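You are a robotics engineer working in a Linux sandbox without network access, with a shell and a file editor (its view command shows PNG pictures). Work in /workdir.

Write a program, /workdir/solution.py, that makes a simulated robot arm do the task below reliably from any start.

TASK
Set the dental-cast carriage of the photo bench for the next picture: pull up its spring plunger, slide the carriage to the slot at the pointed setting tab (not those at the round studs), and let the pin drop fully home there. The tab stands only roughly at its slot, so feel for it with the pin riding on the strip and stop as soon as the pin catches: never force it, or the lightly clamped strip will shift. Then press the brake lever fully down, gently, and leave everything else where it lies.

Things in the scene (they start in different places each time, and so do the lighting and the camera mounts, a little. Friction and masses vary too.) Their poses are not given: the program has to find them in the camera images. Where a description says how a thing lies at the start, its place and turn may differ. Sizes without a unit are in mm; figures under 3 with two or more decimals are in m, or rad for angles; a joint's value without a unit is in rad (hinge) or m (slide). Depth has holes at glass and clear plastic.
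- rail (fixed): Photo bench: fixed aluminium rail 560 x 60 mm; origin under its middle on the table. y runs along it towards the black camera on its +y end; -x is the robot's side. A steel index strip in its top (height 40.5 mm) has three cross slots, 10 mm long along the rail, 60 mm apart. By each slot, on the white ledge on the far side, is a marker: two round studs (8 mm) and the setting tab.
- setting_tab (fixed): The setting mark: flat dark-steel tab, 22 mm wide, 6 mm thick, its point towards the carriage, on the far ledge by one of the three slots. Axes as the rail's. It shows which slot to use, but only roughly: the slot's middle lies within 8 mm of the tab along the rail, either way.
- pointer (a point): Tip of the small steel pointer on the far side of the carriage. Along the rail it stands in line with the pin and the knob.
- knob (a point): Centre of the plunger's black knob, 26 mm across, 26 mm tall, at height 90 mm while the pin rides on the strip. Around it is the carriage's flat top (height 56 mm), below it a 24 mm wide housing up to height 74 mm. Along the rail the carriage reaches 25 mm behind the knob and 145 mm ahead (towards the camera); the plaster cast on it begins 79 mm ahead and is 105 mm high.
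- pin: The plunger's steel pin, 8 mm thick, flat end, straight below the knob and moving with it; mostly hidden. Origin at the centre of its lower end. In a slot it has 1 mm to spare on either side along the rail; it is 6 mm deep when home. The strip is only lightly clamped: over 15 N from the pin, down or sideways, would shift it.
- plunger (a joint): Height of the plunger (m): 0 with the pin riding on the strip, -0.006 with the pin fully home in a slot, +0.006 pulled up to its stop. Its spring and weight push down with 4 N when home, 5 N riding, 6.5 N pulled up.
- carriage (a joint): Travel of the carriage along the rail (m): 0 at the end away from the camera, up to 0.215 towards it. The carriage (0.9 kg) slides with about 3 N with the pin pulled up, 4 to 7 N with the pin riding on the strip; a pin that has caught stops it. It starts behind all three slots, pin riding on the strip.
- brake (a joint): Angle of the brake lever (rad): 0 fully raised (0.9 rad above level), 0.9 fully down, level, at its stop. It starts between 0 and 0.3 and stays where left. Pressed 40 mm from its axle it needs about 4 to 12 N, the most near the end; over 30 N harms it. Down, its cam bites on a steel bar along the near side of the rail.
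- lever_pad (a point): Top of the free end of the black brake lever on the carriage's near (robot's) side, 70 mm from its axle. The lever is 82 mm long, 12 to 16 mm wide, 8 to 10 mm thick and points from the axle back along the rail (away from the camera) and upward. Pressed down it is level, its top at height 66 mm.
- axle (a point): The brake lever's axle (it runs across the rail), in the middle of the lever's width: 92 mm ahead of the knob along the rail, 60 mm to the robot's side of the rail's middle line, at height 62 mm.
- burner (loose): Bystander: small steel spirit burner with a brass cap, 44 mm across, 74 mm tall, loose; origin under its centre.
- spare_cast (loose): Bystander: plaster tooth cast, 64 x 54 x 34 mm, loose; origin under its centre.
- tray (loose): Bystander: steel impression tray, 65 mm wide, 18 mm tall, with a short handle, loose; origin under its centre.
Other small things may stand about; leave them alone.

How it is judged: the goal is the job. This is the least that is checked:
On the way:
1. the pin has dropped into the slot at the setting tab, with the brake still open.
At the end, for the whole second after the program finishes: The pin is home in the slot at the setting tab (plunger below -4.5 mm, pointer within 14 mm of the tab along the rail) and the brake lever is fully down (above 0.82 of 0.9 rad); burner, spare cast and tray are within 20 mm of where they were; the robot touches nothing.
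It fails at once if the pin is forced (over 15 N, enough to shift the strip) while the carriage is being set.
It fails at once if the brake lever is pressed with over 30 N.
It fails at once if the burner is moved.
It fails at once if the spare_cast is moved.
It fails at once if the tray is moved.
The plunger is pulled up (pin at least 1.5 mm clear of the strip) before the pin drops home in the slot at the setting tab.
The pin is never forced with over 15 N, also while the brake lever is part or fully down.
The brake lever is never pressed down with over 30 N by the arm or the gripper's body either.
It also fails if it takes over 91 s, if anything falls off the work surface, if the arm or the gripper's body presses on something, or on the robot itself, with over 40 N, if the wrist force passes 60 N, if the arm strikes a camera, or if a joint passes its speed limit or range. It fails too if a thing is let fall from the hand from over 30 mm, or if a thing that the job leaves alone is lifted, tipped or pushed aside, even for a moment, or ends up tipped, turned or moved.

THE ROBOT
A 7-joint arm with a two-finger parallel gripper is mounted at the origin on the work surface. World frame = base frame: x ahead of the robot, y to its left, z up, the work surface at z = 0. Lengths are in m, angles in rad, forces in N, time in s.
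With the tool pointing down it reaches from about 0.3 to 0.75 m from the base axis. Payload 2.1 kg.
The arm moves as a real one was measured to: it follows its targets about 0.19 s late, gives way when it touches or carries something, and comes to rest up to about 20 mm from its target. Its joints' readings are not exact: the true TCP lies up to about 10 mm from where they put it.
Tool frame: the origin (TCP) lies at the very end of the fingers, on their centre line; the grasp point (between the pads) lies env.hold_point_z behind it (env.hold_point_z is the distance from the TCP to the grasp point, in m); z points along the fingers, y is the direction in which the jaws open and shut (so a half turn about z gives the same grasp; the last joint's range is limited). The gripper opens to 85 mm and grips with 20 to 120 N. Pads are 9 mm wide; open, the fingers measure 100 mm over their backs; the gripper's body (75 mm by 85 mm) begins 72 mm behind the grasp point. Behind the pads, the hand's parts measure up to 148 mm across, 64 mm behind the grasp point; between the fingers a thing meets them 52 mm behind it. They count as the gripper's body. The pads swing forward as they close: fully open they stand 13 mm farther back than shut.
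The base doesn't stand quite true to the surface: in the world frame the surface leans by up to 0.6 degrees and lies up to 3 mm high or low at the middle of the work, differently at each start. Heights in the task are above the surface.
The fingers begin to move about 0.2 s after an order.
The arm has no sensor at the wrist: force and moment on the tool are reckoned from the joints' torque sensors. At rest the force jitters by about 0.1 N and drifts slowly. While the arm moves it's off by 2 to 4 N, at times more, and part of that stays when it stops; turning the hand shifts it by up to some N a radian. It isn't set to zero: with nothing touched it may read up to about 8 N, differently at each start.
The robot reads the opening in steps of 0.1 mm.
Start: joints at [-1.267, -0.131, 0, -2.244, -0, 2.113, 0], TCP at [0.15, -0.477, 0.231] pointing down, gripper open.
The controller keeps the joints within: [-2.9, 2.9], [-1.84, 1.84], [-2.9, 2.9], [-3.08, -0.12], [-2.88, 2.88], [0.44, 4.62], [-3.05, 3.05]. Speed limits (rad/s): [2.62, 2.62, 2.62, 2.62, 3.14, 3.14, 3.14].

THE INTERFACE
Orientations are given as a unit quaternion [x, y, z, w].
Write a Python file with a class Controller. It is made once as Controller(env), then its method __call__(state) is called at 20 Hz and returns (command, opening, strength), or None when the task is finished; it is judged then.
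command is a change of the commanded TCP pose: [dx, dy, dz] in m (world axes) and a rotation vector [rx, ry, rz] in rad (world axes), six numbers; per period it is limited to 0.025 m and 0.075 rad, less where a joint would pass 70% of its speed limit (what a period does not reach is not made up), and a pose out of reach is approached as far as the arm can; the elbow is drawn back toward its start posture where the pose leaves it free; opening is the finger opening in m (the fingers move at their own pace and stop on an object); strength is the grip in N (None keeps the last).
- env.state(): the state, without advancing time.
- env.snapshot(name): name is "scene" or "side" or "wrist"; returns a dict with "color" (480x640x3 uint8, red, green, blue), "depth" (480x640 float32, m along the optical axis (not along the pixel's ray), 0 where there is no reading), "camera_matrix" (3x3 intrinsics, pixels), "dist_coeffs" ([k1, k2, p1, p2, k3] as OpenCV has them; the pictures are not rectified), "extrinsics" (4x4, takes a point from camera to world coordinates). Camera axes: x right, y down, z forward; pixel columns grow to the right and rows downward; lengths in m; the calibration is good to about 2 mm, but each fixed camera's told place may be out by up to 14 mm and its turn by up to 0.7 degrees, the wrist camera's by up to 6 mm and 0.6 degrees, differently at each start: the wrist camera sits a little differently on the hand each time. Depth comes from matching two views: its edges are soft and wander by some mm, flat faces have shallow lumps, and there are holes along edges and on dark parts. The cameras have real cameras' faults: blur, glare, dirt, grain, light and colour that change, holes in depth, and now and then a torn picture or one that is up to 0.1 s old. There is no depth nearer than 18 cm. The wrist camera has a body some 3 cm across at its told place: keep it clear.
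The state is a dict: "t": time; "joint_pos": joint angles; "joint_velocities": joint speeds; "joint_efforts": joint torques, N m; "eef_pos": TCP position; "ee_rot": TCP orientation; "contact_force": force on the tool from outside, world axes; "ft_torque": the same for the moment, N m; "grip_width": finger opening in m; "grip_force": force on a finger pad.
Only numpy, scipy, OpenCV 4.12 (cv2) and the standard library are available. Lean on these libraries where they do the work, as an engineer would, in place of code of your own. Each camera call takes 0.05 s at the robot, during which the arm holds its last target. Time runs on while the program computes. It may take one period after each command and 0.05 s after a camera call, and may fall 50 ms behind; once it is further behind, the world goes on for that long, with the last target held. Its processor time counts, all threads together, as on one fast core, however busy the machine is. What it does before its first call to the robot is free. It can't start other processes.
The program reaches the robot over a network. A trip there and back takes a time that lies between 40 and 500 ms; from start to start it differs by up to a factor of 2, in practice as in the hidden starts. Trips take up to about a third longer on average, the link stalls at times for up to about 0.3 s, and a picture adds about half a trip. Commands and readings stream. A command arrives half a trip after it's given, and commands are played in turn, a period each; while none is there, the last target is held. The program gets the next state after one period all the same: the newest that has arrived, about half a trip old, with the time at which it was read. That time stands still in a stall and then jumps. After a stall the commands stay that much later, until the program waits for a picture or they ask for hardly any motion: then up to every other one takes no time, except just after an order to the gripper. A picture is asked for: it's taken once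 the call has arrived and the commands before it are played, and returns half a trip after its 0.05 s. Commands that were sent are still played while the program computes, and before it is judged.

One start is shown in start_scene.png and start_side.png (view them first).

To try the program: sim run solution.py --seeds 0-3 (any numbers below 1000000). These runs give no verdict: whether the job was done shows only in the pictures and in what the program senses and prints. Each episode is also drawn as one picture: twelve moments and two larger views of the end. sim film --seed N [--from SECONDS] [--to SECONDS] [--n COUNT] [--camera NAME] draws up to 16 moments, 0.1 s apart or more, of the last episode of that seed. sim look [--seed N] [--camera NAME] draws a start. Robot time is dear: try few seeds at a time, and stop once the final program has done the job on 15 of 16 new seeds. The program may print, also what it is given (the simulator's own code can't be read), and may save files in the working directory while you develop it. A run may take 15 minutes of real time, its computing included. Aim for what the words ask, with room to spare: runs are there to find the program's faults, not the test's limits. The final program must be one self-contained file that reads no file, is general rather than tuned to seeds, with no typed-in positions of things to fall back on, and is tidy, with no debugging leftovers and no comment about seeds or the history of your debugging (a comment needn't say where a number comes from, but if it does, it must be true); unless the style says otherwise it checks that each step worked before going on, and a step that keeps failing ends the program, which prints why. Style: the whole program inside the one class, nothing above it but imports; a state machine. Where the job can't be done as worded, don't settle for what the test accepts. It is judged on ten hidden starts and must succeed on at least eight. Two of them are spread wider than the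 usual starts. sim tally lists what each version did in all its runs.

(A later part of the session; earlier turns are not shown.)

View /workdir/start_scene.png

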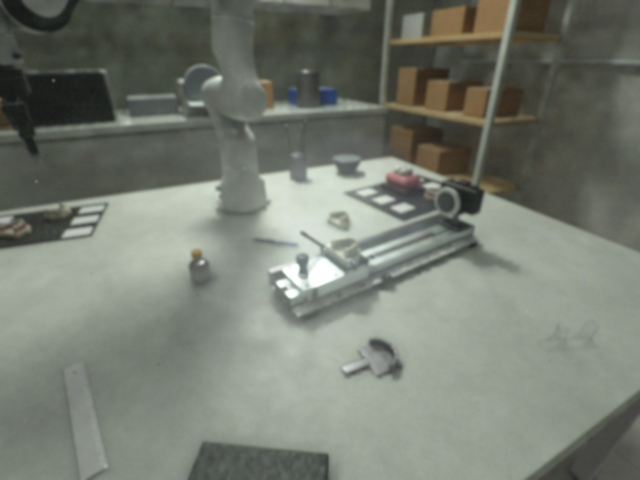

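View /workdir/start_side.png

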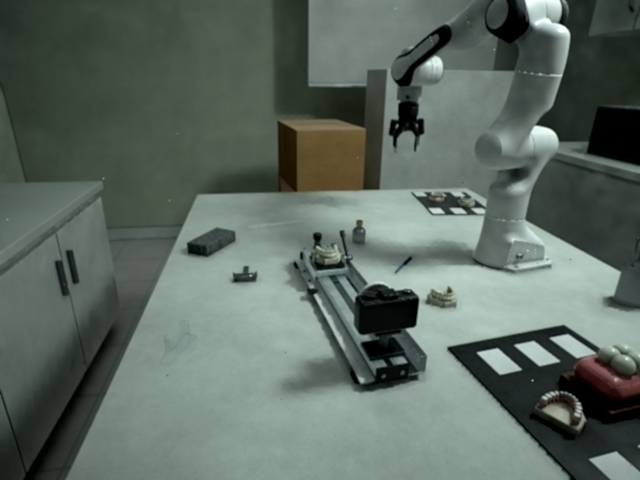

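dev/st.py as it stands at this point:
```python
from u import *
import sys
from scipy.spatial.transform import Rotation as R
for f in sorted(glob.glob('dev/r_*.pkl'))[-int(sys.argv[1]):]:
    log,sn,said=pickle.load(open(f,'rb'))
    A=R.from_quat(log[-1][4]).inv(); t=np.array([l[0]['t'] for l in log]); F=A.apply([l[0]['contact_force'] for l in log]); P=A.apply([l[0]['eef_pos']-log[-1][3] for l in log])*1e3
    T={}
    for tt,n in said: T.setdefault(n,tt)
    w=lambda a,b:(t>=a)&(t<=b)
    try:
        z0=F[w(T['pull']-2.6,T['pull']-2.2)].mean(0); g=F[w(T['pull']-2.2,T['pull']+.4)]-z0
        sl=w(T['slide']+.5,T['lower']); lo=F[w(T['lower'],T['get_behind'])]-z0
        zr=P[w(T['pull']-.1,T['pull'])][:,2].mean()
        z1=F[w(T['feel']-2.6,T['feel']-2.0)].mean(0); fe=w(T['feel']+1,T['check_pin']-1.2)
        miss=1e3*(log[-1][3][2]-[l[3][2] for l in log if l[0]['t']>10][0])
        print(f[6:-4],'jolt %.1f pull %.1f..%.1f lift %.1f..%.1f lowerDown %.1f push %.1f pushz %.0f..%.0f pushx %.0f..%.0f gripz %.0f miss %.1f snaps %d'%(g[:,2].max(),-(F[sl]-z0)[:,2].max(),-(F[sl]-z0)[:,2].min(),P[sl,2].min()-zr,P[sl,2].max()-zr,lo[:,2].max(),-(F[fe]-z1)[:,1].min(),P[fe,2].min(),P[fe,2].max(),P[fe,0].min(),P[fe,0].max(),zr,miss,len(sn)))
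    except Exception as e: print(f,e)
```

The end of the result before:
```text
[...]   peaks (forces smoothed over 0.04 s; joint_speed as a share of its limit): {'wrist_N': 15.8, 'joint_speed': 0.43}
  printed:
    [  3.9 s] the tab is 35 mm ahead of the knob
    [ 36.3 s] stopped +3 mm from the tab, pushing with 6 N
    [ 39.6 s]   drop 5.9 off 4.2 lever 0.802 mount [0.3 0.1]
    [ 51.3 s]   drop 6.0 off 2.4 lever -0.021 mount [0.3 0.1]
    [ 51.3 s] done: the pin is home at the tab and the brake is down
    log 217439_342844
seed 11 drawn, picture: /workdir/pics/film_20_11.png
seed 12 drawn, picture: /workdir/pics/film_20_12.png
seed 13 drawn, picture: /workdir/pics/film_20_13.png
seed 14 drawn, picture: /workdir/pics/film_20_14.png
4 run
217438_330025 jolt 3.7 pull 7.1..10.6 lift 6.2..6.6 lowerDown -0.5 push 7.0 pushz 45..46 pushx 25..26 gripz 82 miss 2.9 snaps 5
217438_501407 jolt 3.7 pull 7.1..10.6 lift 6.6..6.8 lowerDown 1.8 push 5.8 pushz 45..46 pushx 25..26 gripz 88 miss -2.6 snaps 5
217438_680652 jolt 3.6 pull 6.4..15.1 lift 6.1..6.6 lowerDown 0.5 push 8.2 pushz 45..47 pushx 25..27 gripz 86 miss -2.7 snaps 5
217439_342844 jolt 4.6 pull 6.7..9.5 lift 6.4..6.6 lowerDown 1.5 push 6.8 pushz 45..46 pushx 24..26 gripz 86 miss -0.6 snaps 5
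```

```bash
cd /workdir; 
{ cat devrun.py; cat <<'E'
    def slide(s):
        first=not hasattr(s,'f'); s.f=1
        if first: s.tab+=0.030
        r=yield from super().slide()
        return r
    def get_behind(s):
        if s.f==1 and not hasattr(s,'g'): s.g=1; s.tab-=0.030
        return (yield from super().get_behind())
E
} > fa.py
{ cat devrun.py; cat <<'E'
    def feel(s):
        first=not hasattr(s,'f'); s.f=1
        if first: s.tab-=0.029
        r=yield from super().feel()
        if first: s.tab+=0.029
        return r
    def press(s):
        first=not hasattr(s,'g'); s.g=1
        s.MAX_PRESS=3.5 if first else 20
        return (yield from super().press())
E
} > fb.py
{ sed 's/^class Controller(Base)/class C2(Base)/' devrun.py; cat <<'E'
class Controller(C2):
    def __call__(s,st):
        if not hasattr(s,'q'): s.q=deque(maxlen=7)
        s.q.append(st)
        return super().__call__(s.q[0])
E
} > fc.py
(sim run fa.py --seeds 14; sim run fb.py --seeds 10; sim run fc.py --seeds 12) | grep -v drawn; python3 dev/st.py 1
```

```text
seed 14: ran (82.64 s, 0.42 s of it while the program computed)
  peaks (forces smoothed over 0.04 s; joint_speed as a share of its limit): {'wrist_N': 15.29, 'joint_speed': 0.43}
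  printed:
    [  0.0 s] survey
    [  0.0 s] inspect
    [  3.9 s] the tab is 35 mm ahead of the knob
    [  3.9 s] locate
    [  6.7 s] grasp
    [ 13.6 s] pull
    [ 16.0 s] slide
    [ 19.8 s] lower
    [ 24.6 s] get_behind
    [ 30.7 s] feel
    [ 34.5 s] stopped +19 mm from the tab, pushing with 3 N
    [ 36.2 s] check_pin
    [ 37.8 s]   drop -0.0 off 23.5 lever 0.794 mount [0.3 0.1]
    [ 37.8 s] the pin is not home at the tab
    [ 37.8 s] grasp
    [ 44.9 s] pull
    [ 47.0 s] slide
    [ 50.5 s] lower
    [ 53.5 s] get_behind
    [ 59.4 s] feel
    [ 66.1 s] stopped +3 mm from the tab, pushing with 7 N
    [ 67.8 s] check_pin
    [ 69.5 s]   drop 5.9 off 4.4 lever 0.789 mount [0.3 0.1]
    [ 69.5 s] press
    [ 79.5 s] check_brake
    [ 81.1 s]   drop 5.9 off 2.2 lever -0.022 mount [0.3 0.1]
    [ 81.1 s] done: the pin is home at the tab and the brake is down
    log 217529_12162
1 run
seed 10: ran (71.81 s, 0.44 s of it while the program computed)
  peaks (forces smoothed over 0.04 s; joint_speed as a share of its limit): {'wrist_N': 16.08, 'joint_speed': 0.43}
  printed:
    [  0.0 s] survey
    [  0.0 s] inspect
    [  3.5 s] the tab is 64 mm ahead of the knob
    [  3.5 s] locate
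    [  6.5 s] grasp
    [ 12.6 s] pull
    [ 14.6 s] slide
    [ 18.2 s] lower
    [ 23.0 s] get_behind
    [ 28.6 s] feel
    [ 32.3 s] stopped +19 mm from the tab, pushing with 5 N
    [ 34.1 s] check_pin
    [ 35.8 s]   drop -0.0 off -6.4 lever 0.614 mount [1.4 5.4]
    [ 35.8 s] the pin is not home at the tab
    [ 35.8 s] get_behind
    [ 41.9 s] feel
    [ 47.7 s] stopped -2 mm from the tab, pushing with 11 N
    [ 49.6 s] check_pin
    [ 51.5 s]   drop 5.9 off -2.1 lever 0.618 mount [1.4 5.4]
    [ 51.5 s] press
    [ 57.7 s] check_brake
    [ 59.5 s] the brake lever is not fully down
    [ 59.5 s] press
    [ 68.6 s] check_brake
    [ 70.3 s]   drop 6.0 off -4.2 lever -0.016 mount [1.4 5.4]
    [ 70.3 s] done: the pin is home at the tab and the brake is down
    log 217641_791867
1 run
seed 12: ran (54.5 s, 0.35 s of it while the program computed)
  peaks (forces smoothed over 0.04 s; joint_speed as a share of its limit): {'wrist_N': 18.02, 'joint_speed': 0.42}
  printed:
    [  0.0 s] survey
    [  0.0 s] inspect
    [  3.2 s] the tab is 156 mm ahead of the knob
    [  3.2 s] locate
    [  6.2 s] grasp
    [ 12.5 s] pull
    [ 14.6 s] slide
    [ 21.6 s] lower
    [ 25.8 s] get_behind
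    [ 33.0 s] feel
    [ 38.0 s] stopped -1 mm from the tab, pushing with 5 N
    [ 40.1 s] check_pin
    [ 41.4 s]   drop 5.9 off 0.7 lever 0.819 mount [-3.1  2.2]
    [ 41.4 s] press
    [ 50.9 s] check_brake
    [ 52.2 s]   drop 6.0 off -2.2 lever -0.019 mount [-3.1  2.2]
    [ 52.2 s] done: the pin is home at the tab and the brake is down
    log 217724_677515
1 run
217724_677515 jolt 4.6 pull 6.1..13.9 lift 6.1..6.8 lowerDown 1.0 push 8.8 pushz 45..48 pushx 28..29 gripz 86 miss -2.7 snaps 5
```

```bash
cd /workdir; cat solution.py; awk 'length>120' solution.py
```

```text
from collections import deque
from types import SimpleNamespace

import cv2
import numpy as np
from scipy.spatial.transform import Rotation


class Controller:
    """Sets the photo bench's carriage at the setting tab and closes its brake.

    A state machine: each state is a generator that yields one robot command per period
    and returns the name of the next state.

    Bench coordinates are (across, along, height): across the rail away from the robot,
    along it towards the photo camera, and above the table.
    """

    class Failed(Exception):
        """A step could not be done; the text says why."""

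    DT = 0.05
    STALL_TIME = 0.6
    MAX_VISITS = 3
    DEADLINE = 88.0
    REACH = 0.72

    # Bench geometry (m).
    BENCH_SIZE = (0.12, 0.58)
    RAIL_TOP = 0.040
    PLATE_TOP = 0.056
    PLATE_REAR = 0.025
    KNOB_TOP = 0.103
    KNOB_WIDTH = 0.026
    PIN_DROP = 0.006
    TAB_TOP = 0.021
    TAB_WIDTH = 0.022
    TAB_BAND = (0.056, 0.070)
    TAB_SLACK = 0.008
    AXLE = np.array([-0.060, 0.092, 0.062])
    LEVER_HALF_THICKNESS = 0.004

    # How the hand works on it (m).
    FINGER_THICKNESS = 0.0075
    WIDE_OPEN = 0.085
    ROUND_KNOB = 0.052
    CLEAR_HEIGHT = 0.135
    RUN_UP = 0.009
    PUSH_ACROSS = 0.021
    PUSH_HEIGHT = 0.047
    PRESS_RADIUS = 0.064

    # Forces (N).
    LIGHT_GRIP = 20.0
    GRIP = 40.0
    PULL = 9.5
    MAX_PULL = 13.0
    MAX_PUSH = 11.0
    PRESS = 12.0
    MAX_PRESS = 20.0

    def __init__(self, env):
        self.env = env
        self.state = env.state()
        self.target = np.array(self.state["eef_pos"])
        self.target_rot = Rotation.from_quat(self.state["ee_rot"])
        self.opening, self.strength = self.WIDE_OPEN, self.GRIP
        self.forces = deque(maxlen=4)
        self.track = deque()
        self.zero = np.zeros(3)
        self.rays = {}
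        self.mount_error = np.zeros(2)
        self.origin, self.axes = np.zeros(3), Rotation.identity()
        self.carriage, self.was_pulled = 0.0, False
        self.trouble = "no progress"
        self.states = {state.__name__: state for state in (
            self.survey, self.inspect, self.locate, self.grasp, self.pull, self.slide, self.lower,
            self.get_behind, self.feel, self.check_pin, self.press, self.check_brake)}
        self.machine = self.run()

    def __call__(self, state):
        self.state = state
        self.forces.append(np.array(state["contact_force"]))
        self.track.append((state["t"], np.array(state["eef_pos"]), np.mean(self.forces, axis=0)))
        while len(self.track) > 1 and state["t"] - self.track[1][0] >= self.STALL_TIME:
            self.track.popleft()
        if state["t"] > self.DEADLINE:
            self.say("giving up: out of time")
            return None
        return next(self.machine, None)

    def run(self):
        name, visits = "survey", dict.fromkeys(self.states, 0)
        try:
            while name != "done":
                visits[name] += 1
                if visits[name] > self.MAX_VISITS:
                    raise self.Failed(f"tried {self.MAX_VISITS} times; {self.trouble}")
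                self.say(name)
                name = yield from self.states[name]()
            self.say("done: the pin is home at the tab and the brake is down")
        except self.Failed as why:
            self.say(f"giving up in '{name}': {why}")

    def say(self, text):
        print(f"[{self.state['t']:5.1f} s] {text}")

    def retry(self, name, trouble):
        """Note what went wrong and name the state to go on from."""
        self.trouble = trouble
        self.say(trouble)
        return name

    # ------------------------------------------------------------------ states

    def survey(self):
        """Find the rail roughly with a fixed camera."""
        for camera in ("scene", "side"):
            found = self.find_rail(self.env.snapshot(camera), camera)
            if found:
                self.set_bench(*found)
                return "inspect"
        yield from self.wait(0.2)
        return self.retry("survey", "the fixed cameras show no rail")

    def inspect(self):
        """Find knob and tab from above the far ledge, the hand turned across the rail."""
        self.mount_error = np.zeros(2)
        view = yield from self.look([0.06, 0.072, 0.23], turn=-np.pi / 2, need="tab")
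        self.first_view, self.tab = view, view.tab
        self.set_bench(np.r_[view.knob, view.table], view.yaw)
        self.say(f"the tab is {self.tab * 1e3:.0f} mm ahead of the knob")
        return "locate"

    def locate(self):
        """See the knob again a quarter turn later: its seeming shift is the camera's mount error."""
        first = self.first_view
        view = yield from self.look([0.010, 0.0, 0.165])
        error = np.linalg.solve(view.hand - first.hand, view.knob - first.knob)
        if np.linalg.norm(error) > 0.016 or abs(view.yaw - first.yaw) > np.radians(2.5):
            return self.retry("inspect", "the two views of the carriage disagree")
        self.mount_error = error
        self.riding_knob = (view.knob_height + first.knob_height) / 2
        self.set_bench(np.r_[view.knob - view.hand @ error, view.table], (view.yaw + first.yaw) / 2)
        return "grasp"

    def grasp(self):
        """Take the knob, jaws along the rail, closing slowly so as not to jolt the pin."""
        self.opening, self.strength = self.ROUND_KNOB, self.LIGHT_GRIP
        yield from self.go([0, self.carriage, self.KNOB_TOP + 0.018], 0.1, [0.004, 0.004, 0.008])
        yield from self.go([0, self.carriage, self.KNOB_TOP - 0.018], 0.05, [0.002, 0.002, 0.002])
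        self.tare()
        for self.opening in np.arange(self.KNOB_WIDTH + 0.007, self.KNOB_WIDTH - 0.010, -0.009 * self.DT):
            yield self.command()
        yield from self.wait(0.7)
        if not self.holds_knob():
            yield from self.let_go()
            return self.retry("check_pin", "the fingers missed the knob")
        return "pull"

    def pull(self):
        """Raise the plunger against its stop."""
        start = self.position()[2]
        for _ in self.periods(6.0):
            pull, lift = -self.load()[2], self.position()[2] - start
            if pull > self.MAX_PULL or (pull > self.PULL - 1.0 and lift > 0.0055):
                break
            if pull > 3.0:
                self.opening, self.strength = 0.0, self.GRIP
            yield self.drive([0, 0, max(self.pull_speed(), 0.005)])
        if not self.holds_knob() or self.position()[2] - start < 0.004:
            yield from self.let_go()
            return self.retry("check_pin", "the plunger did not come up")
        self.was_pulled = True
        return "slide"

    def slide(self):
        """Carry the carriage, pin up, to just short of where the slot can be."""
        stop = self.tab - self.TAB_SLACK - self.RUN_UP
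        way = np.sign(stop - self.position()[1])
        speed, top = 0.0, self.position()[2]
        for _ in self.periods(14.0):
            here = self.position()
            left = way * (stop - here[1])
            if left < 0.002:
                yield from self.wait(0.3)
                return "lower"
            if not self.holds_knob() or abs(self.load()[1]) > self.MAX_PUSH:
                break
            speed = min(np.clip(0.8 * left, 0.005, 0.026), speed + 0.003)
            sinking = here[2] < top - 0.0025 and -self.load()[2] < self.MAX_PULL
            yield self.drive([0, way * speed, 0.006 if sinking else self.pull_speed()])
        yield from self.let_go()
        return self.retry("check_pin", "the carriage did not slide freely")

    def lower(self):
        """Let the pin down on the strip, slowly so that it lands softly, and let go of the knob."""
        top = self.position()[2]
        for _ in self.periods(7.0):
            here, target = self.position(), self.bench(self.target)
            if here[2] < top - 0.004 or -self.load()[2] < 1.0:
                break
            yield self.drive([0, 0.25 * (here[1] - target[1]), -0.008])
        yield from self.wait(0.2)
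        held = self.holds_knob()
        yield from self.let_go()
        if not held or self.carriage > self.tab - self.TAB_SLACK:
            return self.retry("check_pin", "the pin was not set down short of the slot")
        return "get_behind"

    def get_behind(self):
        """Stand the shut fingers behind the carriage; touching the rail there gives their true height."""
        along = self.carriage - self.PLATE_REAR - self.FINGER_THICKNESS - 0.011
        self.opening, self.strength = 0.0, self.GRIP
        yield from self.move([self.PUSH_ACROSS, along, self.CLEAR_HEIGHT], 0.1)
        yield from self.go([self.PUSH_ACROSS, along, self.PLATE_TOP + 0.014], 0.08, [0.005, 0.004, 0.008])
        self.tare()
        for _ in self.periods(6.0):
            moved, loaded = self.lately()
            if self.load()[2] > 9.0 or (self.load()[2] > 3.0 and moved[2] > -0.004 and loaded[2] > 2.0):
                break
            yield self.drive([0, 0, -0.014])
        miss = self.position()[2] - self.RAIL_TOP
        if abs(miss) > 0.012:
            yield from self.rise()
            return self.retry("check_pin", "the fingers did not find the rail behind the carriage")
        self.origin[2] += miss
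        yield from self.move(np.r_[self.bench(self.target)[:2], self.PUSH_HEIGHT + 0.005], 0.05)
        yield from self.wait(0.4)
        return "feel"

    def feel(self):
        """Push the carriage, plunger free and pin riding on the strip, until the pin stops it.

        The arm is soft, so a catch shows as the hand standing still while the push grows slowly.
        """
        start = self.carriage
        for _ in self.periods(15.0):
            here, push = self.position(), -self.load()[1]
            moved, loaded = self.lately()
            self.carriage = here[1] + self.PLATE_REAR + self.FINGER_THICKNESS
            caught = self.carriage > start + 0.005 and moved[1] < 0.0007 and -loaded[1] > 0.7
            if caught or push > self.MAX_PUSH or self.carriage > self.tab + self.TAB_SLACK + 0.011:
                break
            low = self.PUSH_HEIGHT - here[2]
            speed = 0.012 if self.carriage < start - 0.002 else 0.006
            yield self.drive([0, speed, 0.8 * (low - np.clip(low, -0.001, 0.001))])
        self.say(f"stopped {(self.carriage - self.tab) * 1e3:+.0f} mm from the tab, pushing with {push:.0f} N")
        yield from self.move(self.position() + [0, -0.010, 0.004], 0.08)
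        yield from self.wait(0.2)
        yield from self.rise()
        return "check_pin"

    def check_pin(self):
        """See where the carriage stands and whether the knob has sunk, and go on accordingly."""
        view = yield from self.look_at_carriage()
        if self.pin_is_home(view):
            return "press"
        riding = view.knob_height > self.riding_knob - self.PIN_DROP / 3
        short = -self.TAB_SLACK - 2 * self.RUN_UP < self.carriage - self.tab < self.TAB_SLACK
        return self.retry("get_behind" if riding and short and self.was_pulled else "grasp",
                          "the pin is not home at the tab")

    def press(self):
        """Follow the lever's arc down with the shut fingertips until it rests on its stop."""
        self.opening = 0.0
        start = self.on_lever(self.lever)
        yield from self.move([start[0], start[1], 0.155], 0.12)
        yield from self.go(start + [0, 0, 0.014], 0.08, [0.002, 0.003, 0.006])
        self.tare()
        level = self.on_lever(0.0)[2]
        for _ in self.periods(12.0):
            here = self.position()
            enough = self.PRESS if here[2] < level + 0.001 else self.MAX_PRESS
            if self.load()[2] > enough or here[2] < level - 0.010:
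                break
            slope = np.arcsin(np.clip((here[2] - level) / self.PRESS_RADIUS, 0, 1))
            speed = 0.018 if here[2] > level + 0.010 else 0.008
            swing = -speed * np.tan(slope) if slope < self.lever else 0.0
            error = self.on_lever(min(slope, self.lever)) - here
            yield self.drive([0.8 * error[0], swing + 0.8 * error[1], -speed])
        yield from self.rise()
        return "check_brake"

    def check_brake(self):
        """See that the lever lies level and the pin is still home."""
        view = yield from self.look_at_carriage()
        if self.lever > 0.04:
            return self.retry("press", "the brake lever is not fully down")
        if not self.pin_is_home(view):
            raise self.Failed("the brake is down, but the pin no longer looks home")
        return "done"

    # ------------------------------------------------------------------ frames and sensing

    def set_bench(self, origin, yaw):
        self.origin, self.axes = np.array(origin, float), Rotation.from_euler("z", yaw)

    def world(self, point):
        return self.origin + self.axes.apply(point)

    def bench(self, point):
        return self.axes.inv().apply(point - self.origin)

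    def position(self):
        return self.bench(np.array(self.state["eef_pos"]))

    def tare(self):
        self.zero = np.mean(self.forces, axis=0)

    def load(self):
        """Force on the hand since the last tare, in bench axes."""
        return self.axes.inv().apply(np.mean(self.forces, axis=0) - self.zero)

    def lately(self):
        """How far the hand has moved and its load has changed over the last moments, in bench axes."""
        (_, place_then, force_then), (_, place, force) = self.track[0], self.track[-1]
        return self.axes.inv().apply([place - place_then, force - force_then])

    def holds_knob(self):
        return abs(self.state["grip_width"] - self.KNOB_WIDTH) < 0.006

    def pin_is_home(self, view):
        return (self.riding_knob - view.knob_height > 0.7 * self.PIN_DROP
                and abs(self.carriage - self.tab) < self.TAB_SLACK + 0.010)

    def on_lever(self, slope):
        """Where the TCP is when the fingertips' rear edge rests on the lever near its end."""
        c, s = np.cos(slope), np.sin(slope)
        edge = self.PRESS_RADIUS * np.array([0, -c, s]) + self.LEVER_HALF_THICKNESS * np.array([0, s, c])
        return self.AXLE + edge + [0, self.carriage + self.FINGER_THICKNESS, 0]

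    # ------------------------------------------------------------------ motion

    def periods(self, seconds):
        return range(round(seconds / self.DT))

    def command(self, shift=(0, 0, 0), turn=(0, 0, 0)):
        self.target = self.target + shift
        self.target_rot = Rotation.from_rotvec(turn) * self.target_rot
        return np.r_[shift, turn], float(self.opening), self.strength

    def drive(self, velocity):
        """One period's command for a velocity in bench axes."""
        return self.command(self.axes.apply(velocity) * self.DT)

    def pull_speed(self):
        """Upward speed that brings the pull on the knob to its set value."""
        return np.clip(0.0022 * (self.PULL + self.load()[2]), -0.015, 0.022)

    def wait(self, seconds):
        for _ in self.periods(seconds):
            yield self.command()

    def move(self, point, speed, turn=0.0):
        """Move the target smoothly and straight to a bench point, the hand pointing down."""
        rot = self.axes * Rotation.from_euler("xz", [np.pi, turn])
        shift, swing = self.world(point) - self.target, (rot * self.target_rot.inv()).as_rotvec()
        seconds = max(np.linalg.norm(shift) / speed, np.linalg.norm(swing) / 0.9, 0.3)
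        u = np.linspace(0, 1, int(seconds / self.DT) + 2)
        for share in np.diff(u * u * (3 - 2 * u)):
            yield self.command(shift * share, swing * share)

    def go(self, point, speed, tolerance):
        """Move to a bench point, then work off the arm's resting error."""
        yield from self.move(point, speed)
        yield from self.wait(0.6)
        for _ in self.periods(4.0):
            error = point - self.position()
            if np.all(np.abs(error) < tolerance):
                return
            yield self.drive(np.clip(1.4 * error, -0.012, 0.012))
        if np.abs(error).max() > 0.010:
            raise self.Failed("the arm does not get to its goal")

    def rise(self):
        """Go straight up until the fingers are clear of knob, lever and cast."""
        yield from self.move(np.r_[self.position()[:2], self.CLEAR_HEIGHT], 0.1)
        for _ in self.periods(1.5):
            if self.position()[2] > self.KNOB_TOP + 0.012:
                return
            yield self.command()
        raise self.Failed("the hand does not come free")

    def let_go(self):
        """Note where the carriage is, slacken the arm, open the fingers from the knob and rise."""
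        self.carriage = self.position()[1]
        if np.linalg.norm(self.bench(self.target) - self.position()) > 0.020:
            yield from self.move(self.position() + [0, 0, 0.010], 0.01)
        self.opening = self.ROUND_KNOB
        for _ in self.periods(2.0):
            yield self.command()
            if self.state["grip_width"] > self.KNOB_WIDTH + 0.008:
                break
        else:
            raise self.Failed("the fingers do not open")
        yield from self.rise()

    # ------------------------------------------------------------------ vision

    def cloud(self, shot, camera):
        """World point of every pixel; NaN where there is no depth."""
        if camera not in self.rays:
            rows, cols = shot["depth"].shape
            pixels = np.dstack(np.meshgrid(np.arange(cols), np.arange(rows))).astype(np.float32)
            flat = cv2.undistortPoints(pixels.reshape(-1, 1, 2), shot["camera_matrix"], np.array(shot["dist_coeffs"]))
            self.rays[camera] = np.dstack([flat.reshape(rows, cols, 2), np.ones((rows, cols))])
        depth = np.where(shot["depth"] > 0, shot["depth"], np.nan)
        pose = shot["extrinsics"]
        return (self.rays[camera] * depth[..., None]) @ pose[:3, :3].T + pose[:3, 3]

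    @staticmethod
    def fit_table(points, tolerances):
        """Coefficients of the plane z = a x + b y + c that most of the points lie on."""
        terms = np.c_[points[:, :2], np.ones(len(points))]
        off = points[:, 2] - np.percentile(points[:, 2], 40)
        for tolerance in tolerances:
            near = np.abs(off) < tolerance
            plane = np.linalg.lstsq(terms[near], points[near, 2], rcond=None)[0]
            off = points[:, 2] - terms @ plane
        return plane

    def find_rail(self, shot, camera):
        """Rear end and heading of the bench-sized box that best covers what stands above the table."""
        points = self.cloud(shot, camera)[::2, ::2].reshape(-1, 3)
        points = points[np.all((points > [0.2, -0.65, -0.06]) & (points < [0.9, 0.65, 0.2]), axis=1)]
        if len(points) < 1000:
            return None
        plane = self.fit_table(points, (0.02, 0.01, 0.006))
        heights = points[:, 2] - points[:, :2] @ plane[:2] - plane[2]
        cell, half = 0.01, 1.2
        size = round(2 * half / cell)
        box = tuple(round(side / cell) for side in self.BENCH_SIZE[::-1])

        def fit(yaw):
            axes = Rotation.from_euler("z", yaw)
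            index = ((axes.inv().apply(points)[:, :2] + half) / cell).astype(int)
            grid = np.zeros((size, size), np.float32)
            grid[tuple(index[heights < 0.008].T)] = -1
            grid[tuple(index[heights > 0.025].T)] = 1
            _, cover, _, spot = cv2.minMaxLoc(cv2.blur(grid, box))
            middle = np.array(spot[::-1]) * cell - half
            return cover, axes.apply([middle[0], middle[1] - self.BENCH_SIZE[1] / 2, 0]), yaw

        cover, rear, yaw = max(map(fit, np.radians(np.arange(-45, 46, 1.5))), key=lambda found: found[0])
        return (rear, yaw) if cover > 0.25 else None

    def look(self, point, turn=0.0, need="knob"):
        """Measure the carriage with the wrist camera, shifting the viewpoint until `need` shows."""
        self.opening = self.WIDE_OPEN
        for shift in ([0, 0, 0], [0, 0.02, 0.015], [-0.02, -0.025, 0.03], [0.015, -0.01, 0.05]):
            spot = self.world(np.add(point, shift))
            spot[:2] *= min(1.0, self.REACH / np.linalg.norm(spot[:2]))
            far = np.linalg.norm(spot - self.target) > 0.25
            yield from self.move(self.bench(spot), 0.25 if far else 0.12, turn)
            yield from self.wait(0.6)
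            for _ in range(2):
                view = self.measure(self.env.snapshot("wrist"), self.env.state())
                yield self.command()
                if view and getattr(view, need) is not None:
                    return view
        raise self.Failed(f"the wrist camera does not show the {need}")

    def look_at_carriage(self):
        """Look again, and bring the carriage's place and the lever's slope up to date."""
        view = yield from self.look([0.0, self.carriage + 0.02, 0.17], need="lever")
        across, self.carriage, _ = self.bench(np.r_[view.knob, 0])
        self.origin = self.world([across, 0, 0])
        self.lever = view.lever
        return view

    def measure(self, shot, state):
        """Level a wrist picture on the table and find knob, heading, tab and lever in it."""
        points = self.cloud(shot, "wrist")
        valid = np.isfinite(points[..., 2])
        if valid.sum() < 20000:
            return None
        tcp = np.array(state["eef_pos"])
        hand = Rotation.from_quat(state["ee_rot"]).as_matrix()[:2, :2]
        a, b, c = self.fit_table(points[valid][::11], (0.015, 0.008, 0.004, 0.003))
        normal = np.array([-a, -b, 1.0]) / np.linalg.norm([a, b, 1.0])
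        table = tcp[2] - normal @ (tcp - [0, 0, c])
        level = np.eye(4)
        level[:3, :3] = Rotation.align_vectors([[0, 0, 1]], [normal])[0].as_matrix()
        level[:3, 3] = tcp - level[:3, :3] @ tcp - np.r_[hand @ self.mount_error, table]
        points = points @ level[:3, :3].T + level[:3, 3]
        raised = points[points[..., 2] > 0.028]
        knob = self.find_knob(raised)
        if knob is None:
            return None
        view = SimpleNamespace(shot=shot, pose=level @ shot["extrinsics"], heights=points[..., 2], raised=raised,
                               hand=hand, table=table, knob=knob[0], knob_height=knob[1],
                               yaw=self.find_heading(raised, knob[0]))
        view.tab, view.lever = self.find_tab(view), self.find_lever(view)
        return view

    def find_knob(self, raised):
        """Centre and height of the knob's top: a high disc with the flat plate all round it."""
        if len(raised) < 2000:
            return None
        cell, corner = 0.002, raised[:, :2].min(axis=0)
        index = ((raised[:, :2] - corner) / cell).astype(int)
        grid = np.zeros(index.max(axis=0) + 1)
        np.maximum.at(grid, tuple(index.T), raised[:, 2])
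        radius = np.hypot(*np.mgrid[-13:14, -13:14]) * cell
        disc, ring = radius < 0.012, (radius > 0.017) & (radius < 0.025)

        def share(mask, kernel):
            return cv2.filter2D(mask.astype(float), -1, kernel / kernel.sum(), borderType=cv2.BORDER_CONSTANT)

        score = share(np.abs(grid - self.KNOB_TOP + 0.003) < 0.012, disc) * (
            share(np.abs(grid - self.PLATE_TOP) < 0.007, ring) - 2 * share(grid > 0.075, ring))
        if score.max() < 0.12:
            return None
        centre = (np.array(np.unravel_index(score.argmax(), score.shape)) + 0.5) * cell + corner
        distance = np.linalg.norm(raised[:, :2] - centre, axis=1)
        top = np.median(raised[(distance < 0.011) & (raised[:, 2] > 0.085), 2])
        plate = np.median(raised[(distance < 0.04) & (np.abs(raised[:, 2] - self.PLATE_TOP) < 0.007), 2])
        face = raised[(distance < 0.019) & (np.abs(raised[:, 2] - top) < 0.003), :2]
        if len(face) < 60:
            return None
        outline = cv2.moments(cv2.convexHull(((face - centre) * 1e3).astype(np.float32)))
        if not 340 < outline["m00"] < 650:
            return None
        centre += np.array([outline["m10"], outline["m01"]]) / outline["m00"] / 1e3
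        return centre, top - plate + self.PLATE_TOP

    def find_heading(self, raised, knob):
        """The heading at which the edges of rail, brake bar and carriage line up most sharply."""
        points = raised[raised[:, 2] < 0.062][::2]
        rough = self.axes.as_rotvec()[2]

        def sharpness(yaw):
            across = (points[:, :2] - knob) @ [np.cos(yaw), np.sin(yaw)]
            counts = np.histogram(across, 680, (-0.10, 0.07))[0].astype(float)
            return np.sum(np.diff(cv2.GaussianBlur(counts, (1, 0), 0, sigmaY=4).ravel()) ** 2)

        rough = max(rough + np.radians(np.arange(-10, 10.1, 0.5)), key=sharpness)
        return max(rough + np.radians(np.arange(-0.5, 0.51, 0.1)), key=sharpness)

    def find_tab(self, view):
        """Distance from the knob to the tab: a dark, raised patch of its width on the far ledge."""
        step = 0.0005
        along = np.arange(-0.01, 0.24, step)
        grid = np.dstack(np.meshgrid(along, np.arange(*self.TAB_BAND, 0.001))[::-1])
        spots = np.dstack([grid, np.full(grid.shape[:2], self.TAB_TOP)]).reshape(-1, 3)
        spots = Rotation.from_euler("z", view.yaw).apply(spots) + np.r_[view.knob, 0]
        spots = (spots - view.pose[:3, 3]) @ view.pose[:3, :3]
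        pixels = cv2.projectPoints(spots, np.zeros(3), np.zeros(3), view.shot["camera_matrix"],
                                   np.array(view.shot["dist_coeffs"]))[0].reshape(grid.shape).astype(np.float32)
        grey = cv2.cvtColor(view.shot["color"], cv2.COLOR_RGB2GRAY)
        grey = cv2.remap(grey, pixels, None, cv2.INTER_LINEAR, borderMode=cv2.BORDER_REPLICATE).mean(axis=0)
        heights = cv2.remap(view.heights.astype(np.float32), pixels, None, cv2.INTER_NEAREST)
        dark = 1 - grey / max(np.median(grey), 1.0)
        high = np.where(np.isnan(heights), 0.5, np.abs(heights - self.TAB_TOP) < 0.004).mean(axis=0)
        width, flank = round(self.TAB_WIDTH / step), round(0.006 / step)
        kernel = np.r_[np.full(flank, -0.5 / flank), np.full(width + 1, 1 / (width + 1)), np.full(flank, -0.5 / flank)]
        score = np.convolve(dark + high, kernel, "valid")
        along = along[len(kernel) // 2:][:len(score)]
        best = score.argmax()
        rival = score[np.abs(along - along[best]) > self.TAB_WIDTH].max()
        return along[best] if score[best] > max(0.45, 1.6 * rival) else None

    def find_lever(self, view):
        """The lever's slope above level, from the points on its top."""
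        points = Rotation.from_euler("z", -view.yaw).apply(view.raised - np.r_[view.knob, 0]) - self.AXLE
        radius = np.hypot(points[:, 1], points[:, 2])
        on_top = ((np.abs(points[:, 0]) < 0.005) & (points[:, 1] < 0) & (points[:, 2] > -0.003)
                  & (radius > 0.025) & (radius < 0.070))
        if on_top.sum() < 30:
            return None
        slopes = np.arctan2(points[on_top, 2], -points[on_top, 1]) - self.LEVER_HALF_THICKNESS / radius[on_top]
        return np.median(slopes)
```

```bash
cd /workdir; python3 - <<'E'
s=open('solution.py').read()
s=s.replace('self.retry("inspect", "the two views','self.retry("survey", "the two views')
s=s.replace('''across the rail."""
        self.mount_error = np.zeros(2)
''','''across the rail."""
''')
s=s.replace('''    along it towards the photo camera, and above the table.
''','''    along it towards the photo camera, and above the table. Their origin is under the rail's
    rear end at first, and under the knob's starting place once that has been seen.
''')
open('solution.py','w').write(s)
E
sim run solution.py --seeds 100-107 | grep -Ev '\] [a-z_]+$|printed|drawn'
```

```text
seed 100: ran (52.71 s, 0.34 s of it while the program computed)
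  peaks (forces smoothed over 0.04 s; joint_speed as a share of its limit): {'wrist_N': 14.6, 'joint_speed': 0.43}
    [  3.9 s] the tab is 52 mm ahead of the knob
    [ 35.9 s] stopped +3 mm from the tab, pushing with 5 N
    [ 51.2 s] done: the pin is home at the tab and the brake is down
seed 101: ran (55.63 s, 0.26 s of it while the program computed)
  peaks (forces smoothed over 0.04 s; joint_speed as a share of its limit): {'wrist_N': 13.57, 'joint_speed': 0.44}
    [  3.8 s] the tab is 117 mm ahead of the knob
    [ 39.1 s] stopped +9 mm from the tab, pushing with 5 N
    [ 54.1 s] done: the pin is home at the tab and the brake is down
seed 102: ran (50.84 s, 0.31 s of it while the program computed)
  peaks (forces smoothed over 0.04 s; joint_speed as a share of its limit): {'wrist_N': 16.84, 'joint_speed': 0.41}
    [  3.2 s] the tab is 48 mm ahead of the knob
    [ 34.7 s] stopped +3 mm from the tab, pushing with 6 N
    [ 49.3 s] done: the pin is home at the tab and the brake is down
seed 103: ran (56.43 s, 0.34 s of it while the program computed)
  peaks (forces smoothed over 0.04 s; joint_speed as a share of its limit): {'wrist_N': 15.93, 'joint_speed': 0.42}
    [  4.0 s] the tab is 157 mm ahead of the knob
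    [ 39.3 s] stopped -2 mm from the tab, pushing with 5 N
    [ 54.9 s] done: the pin is home at the tab and the brake is down
seed 104: ran (51.2 s, 0.26 s of it while the program computed)
  peaks (forces smoothed over 0.04 s; joint_speed as a share of its limit): {'wrist_N': 16.12, 'joint_speed': 0.42}
    [  3.9 s] the tab is 61 mm ahead of the knob
    [ 35.8 s] stopped +7 mm from the tab, pushing with 5 N
    [ 49.7 s] done: the pin is home at the tab and the brake is down
seed 105: ran (49.38 s, 0.15 s of it while the program computed)
  peaks (forces smoothed over 0.04 s; joint_speed as a share of its limit): {'wrist_N': 16.38, 'joint_speed': 0.42}
    [  4.2 s] the tab is 112 mm ahead of the knob
    [ 34.3 s] stopped -2 mm from the tab, pushing with 4 N
    [ 47.9 s] done: the pin is home at the tab and the brake is down
seed 106: ran (52.29 s, 0.27 s of it while the program computed)
  peaks (forces smoothed over 0.04 s; joint_speed as a share of its limit): {'wrist_N': 15.43, 'joint_speed': 0.42}
    [  4.0 s] the tab is 55 mm ahead of the knob
    [ 35.7 s] stopped -2 mm from the tab, pushing with 6 N
    [ 50.9 s] done: the pin is home at the tab and the brake is down
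seed 107: ran (53.73 s, 0.41 s of it while the program computed)
  peaks (forces smoothed over 0.04 s; joint_speed as a share of its limit): {'wrist_N': 16.26, 'joint_speed': 0.43}
    [  3.6 s] the tab is 178 mm ahead of the knob
    [ 37.5 s] stopped -3 mm from the tab, pushing with 6 N
    [ 52.3 s] done: the pin is home at the tab and the brake is down
8 run
```

```bash
cd /workdir; sim run solution.py --seeds 108-115 | grep -Ev '\] [a-z_]+$|printed|drawn'
python3 - <<'E'
import cv2,glob,numpy as np
ims=[]
for s in range(100,116):
    im=cv2.imread(sorted(glob.glob(f'pics/film_*_{s}.png'))[-1])[675:,:600][60:360,60:540].copy()
    cv2.putText(im,str(s),(5,20),0,.7,(0,255,255),2); ims.append(im)
cv2.imwrite('dev/b.png',np.vstack([np.hstack(ims[i:i+4]) for i in range(0,16,4)]))
E
sim tally; ls pics | grep _107
```

View /workdir/dev/b.png

```text
seed 108: ran (54.72 s, 0.3 s of it while the program computed)
  peaks (forces smoothed over 0.04 s; joint_speed as a share of its limit): {'wrist_N': 15.91, 'joint_speed': 0.42}
    [  3.6 s] the tab is 164 mm ahead of the knob
    [ 38.2 s] stopped -1 mm from the tab, pushing with 6 N
    [ 53.2 s] done: the pin is home at the tab and the brake is down
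seed 109: ran (53.11 s, 0.26 s of it while the program computed)
  peaks (forces smoothed over 0.04 s; joint_speed as a share of its limit): {'wrist_N': 16.11, 'joint_speed': 0.44}
    [  3.8 s] the tab is 184 mm ahead of the knob
    [ 37.9 s] stopped -2 mm from the tab, pushing with 7 N
    [ 51.6 s] done: the pin is home at the tab and the brake is down
seed 110: ran (53.51 s, 0.12 s of it while the program computed)
  peaks (forces smoothed over 0.04 s; joint_speed as a share of its limit): {'wrist_N': 16.48, 'joint_speed': 0.43}
    [  3.9 s] the tab is 45 mm ahead of the knob
    [ 37.0 s] stopped +8 mm from the tab, pushing with 6 N
    [ 52.0 s] done: the pin is home at the tab and the brake is down
seed 111: ran (50.65 s, 0.26 s of it while the program computed)
  peaks (forces smoothed over 0.04 s; joint_speed as a share of its limit): {'wrist_N': 17.46, 'joint_speed': 0.42}
    [  3.2 s] the tab is 108 mm ahead of the knob
    [ 34.5 s] stopped -4 mm from the tab, pushing with 5 N
    [ 49.2 s] done: the pin is home at the tab and the brake is down
seed 112: ran (49.98 s, 0.32 s of it while the program computed)
  peaks (forces smoothed over 0.04 s; joint_speed as a share of its limit): {'wrist_N': 16.85, 'joint_speed': 0.42}
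    [  4.1 s] the tab is 35 mm ahead of the knob
    [ 34.3 s] stopped +2 mm from the tab, pushing with 5 N
    [ 48.5 s] done: the pin is home at the tab and the brake is down
seed 113: ran (53.93 s, 0.24 s of it while the program computed)
  peaks (forces smoothed over 0.04 s; joint_speed as a share of its limit): {'wrist_N': 14.74, 'joint_speed': 0.42}
    [  3.8 s] the tab is 102 mm ahead of the knob
    [ 38.0 s] stopped +11 mm from the tab, pushing with 4 N
    [ 52.4 s] done: the pin is home at the tab and the brake is down
seed 114: ran (51.72 s, 0.3 s of it while the program computed)
  peaks (forces smoothed over 0.04 s; joint_speed as a share of its limit): {'wrist_N': 15.77, 'joint_speed': 0.42}
    [  3.4 s] the tab is 36 mm ahead of the knob
    [ 35.2 s] stopped +3 mm from the tab, pushing with 6 N
    [ 50.3 s] done: the pin is home at the tab and the brake is down
seed 115: ran (53.54 s, 0.34 s of it while the program computed)
  peaks (forces smoothed over 0.04 s; joint_speed as a share of its limit): {'wrist_N': 14.61, 'joint_speed': 0.41}
    [  4.4 s] the tab is 99 mm ahead of the knob
    [ 37.0 s] stopped -3 mm from the tab, pushing with 4 N
    [ 52.0 s] done: the pin is home at the tab and the brake is down
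8 run
version 1, probe1.py: 2 runs, on seeds 0-1; peak wrist force 0 N, highest fall 0 mm, largest shift of a thing to be left alone 0 mm
version 2, probe2.py: 4 runs, on seeds 2-5; peak wrist force 1 N, highest fall 0 mm, largest shift of a thing to be left alone 0 mm
version 3, devrun.py: 2 runs, on seeds 2-3; peak wrist force 20 N, highest fall 0 mm, largest shift of a thing to be left alone 0 mm
version 4, devrun.py: 4 runs, on seeds 4-7; peak wrist force 18 N, highest fall 0 mm, largest shift of a thing to be left alone 0 mm
version 5, devrun.py: 4 runs, on seeds 10-13; peak wrist force 17 N, highest fall 0 mm, largest shift of a thing to be left alone 0 mm
version 6, devrun.py: 4 runs, on seeds 11-14; peak wrist force 17 N, highest fall 0 mm, largest shift of a thing to be left alone 0 mm
version 7, fa.py: 1 runs, on seeds 14; peak wrist force 15 N, highest fall 0 mm, largest shift of a thing to be left alone 0 mm
version 8, fb.py: 1 runs, on seeds 10; peak wrist force 16 N, highest fall 0 mm, largest shift of a thing to be left alone 0 mm
version 9, fc.py: 1 runs, on seeds 12; peak wrist force 18 N, highest fall 0 mm, largest shift of a thing to be left alone 0 mm
version 10, solution.py as it stands: 16 runs, on seeds 100-115; peak wrist force 18 N, highest fall 0 mm, largest shift of a thing to be left alone 0 mm
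film_31_107.png
```

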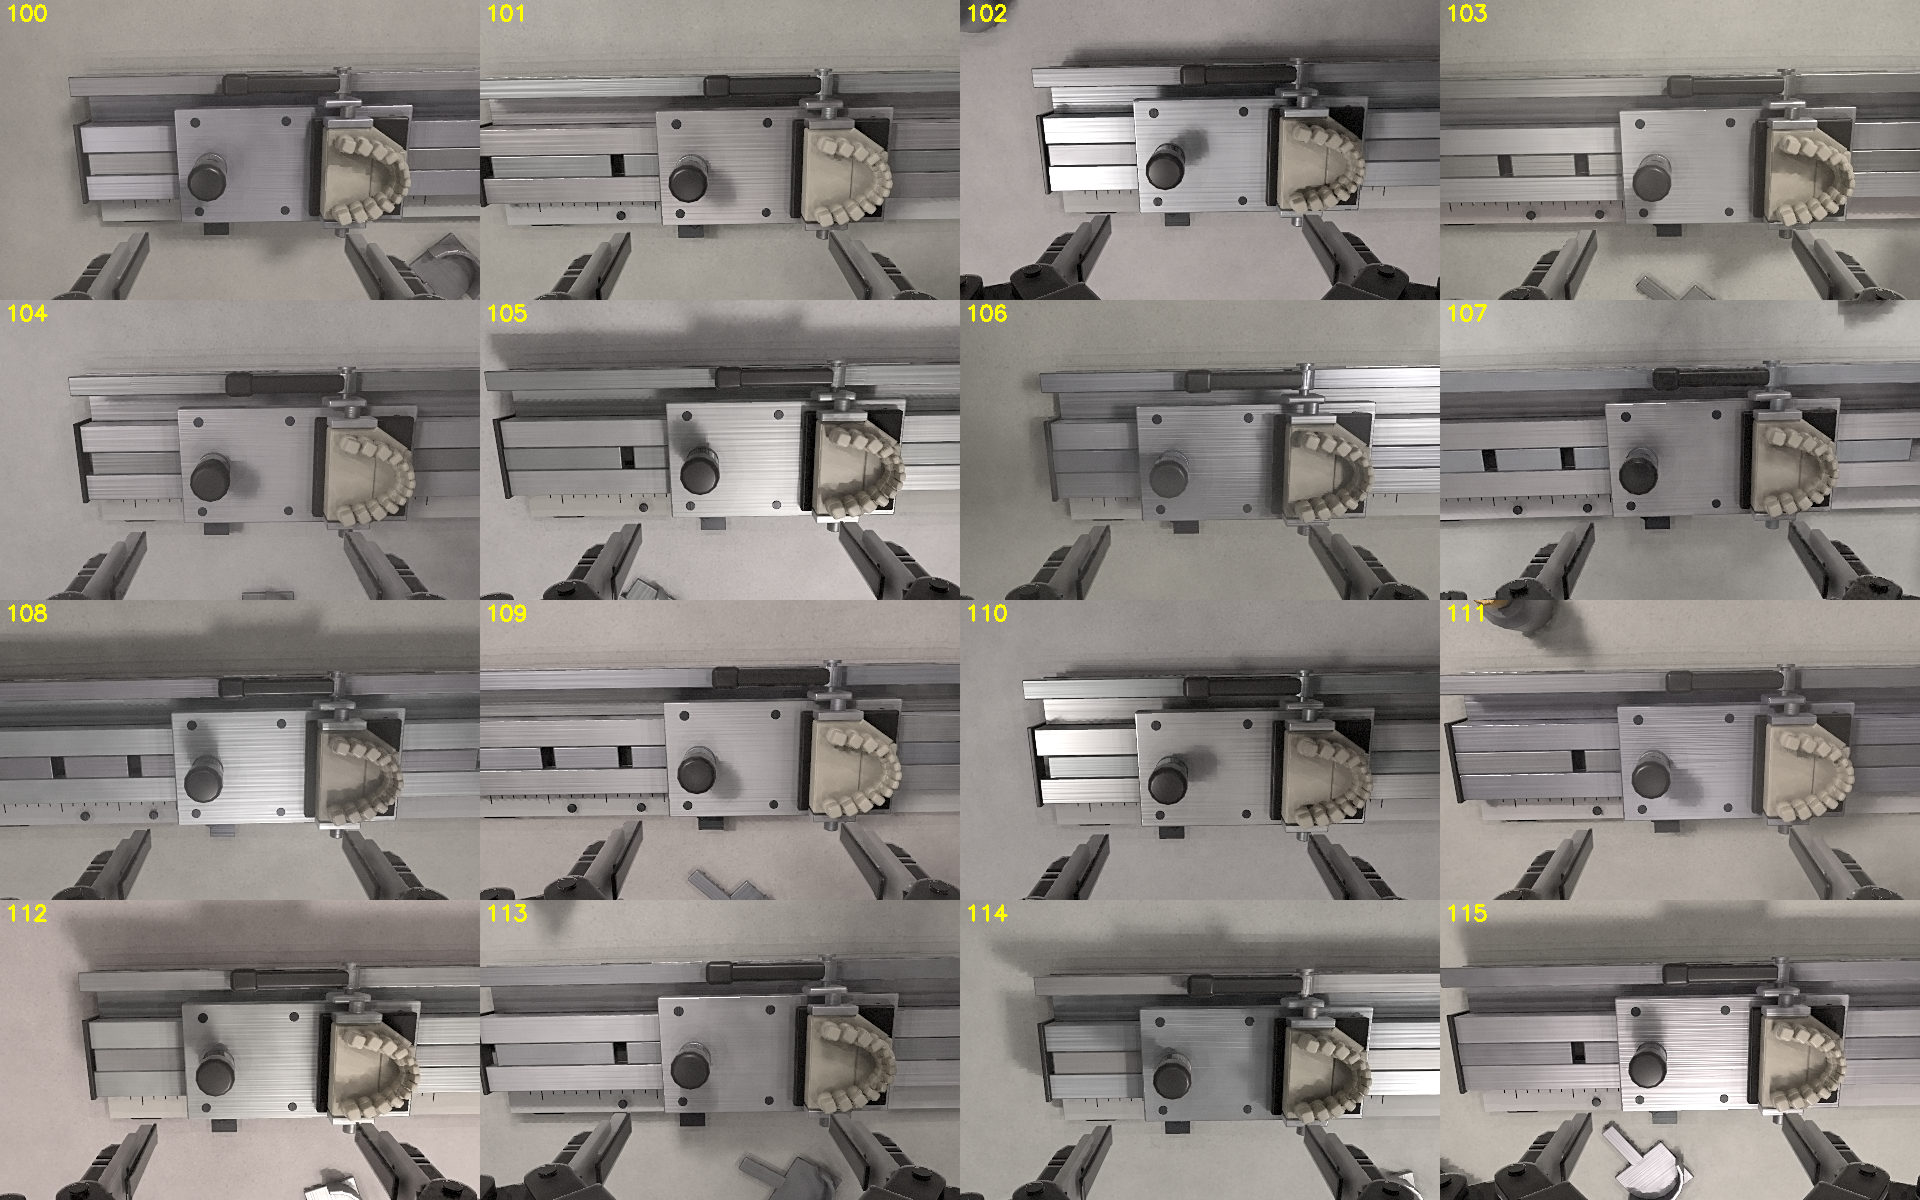

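```bash
cd /workdir; mv probe?.py f[abc].py devrun.py dev/; rm -rf __pycache__; ls
```

```text
dev
pics
solution.py
start_scene.png
start_side.png
```

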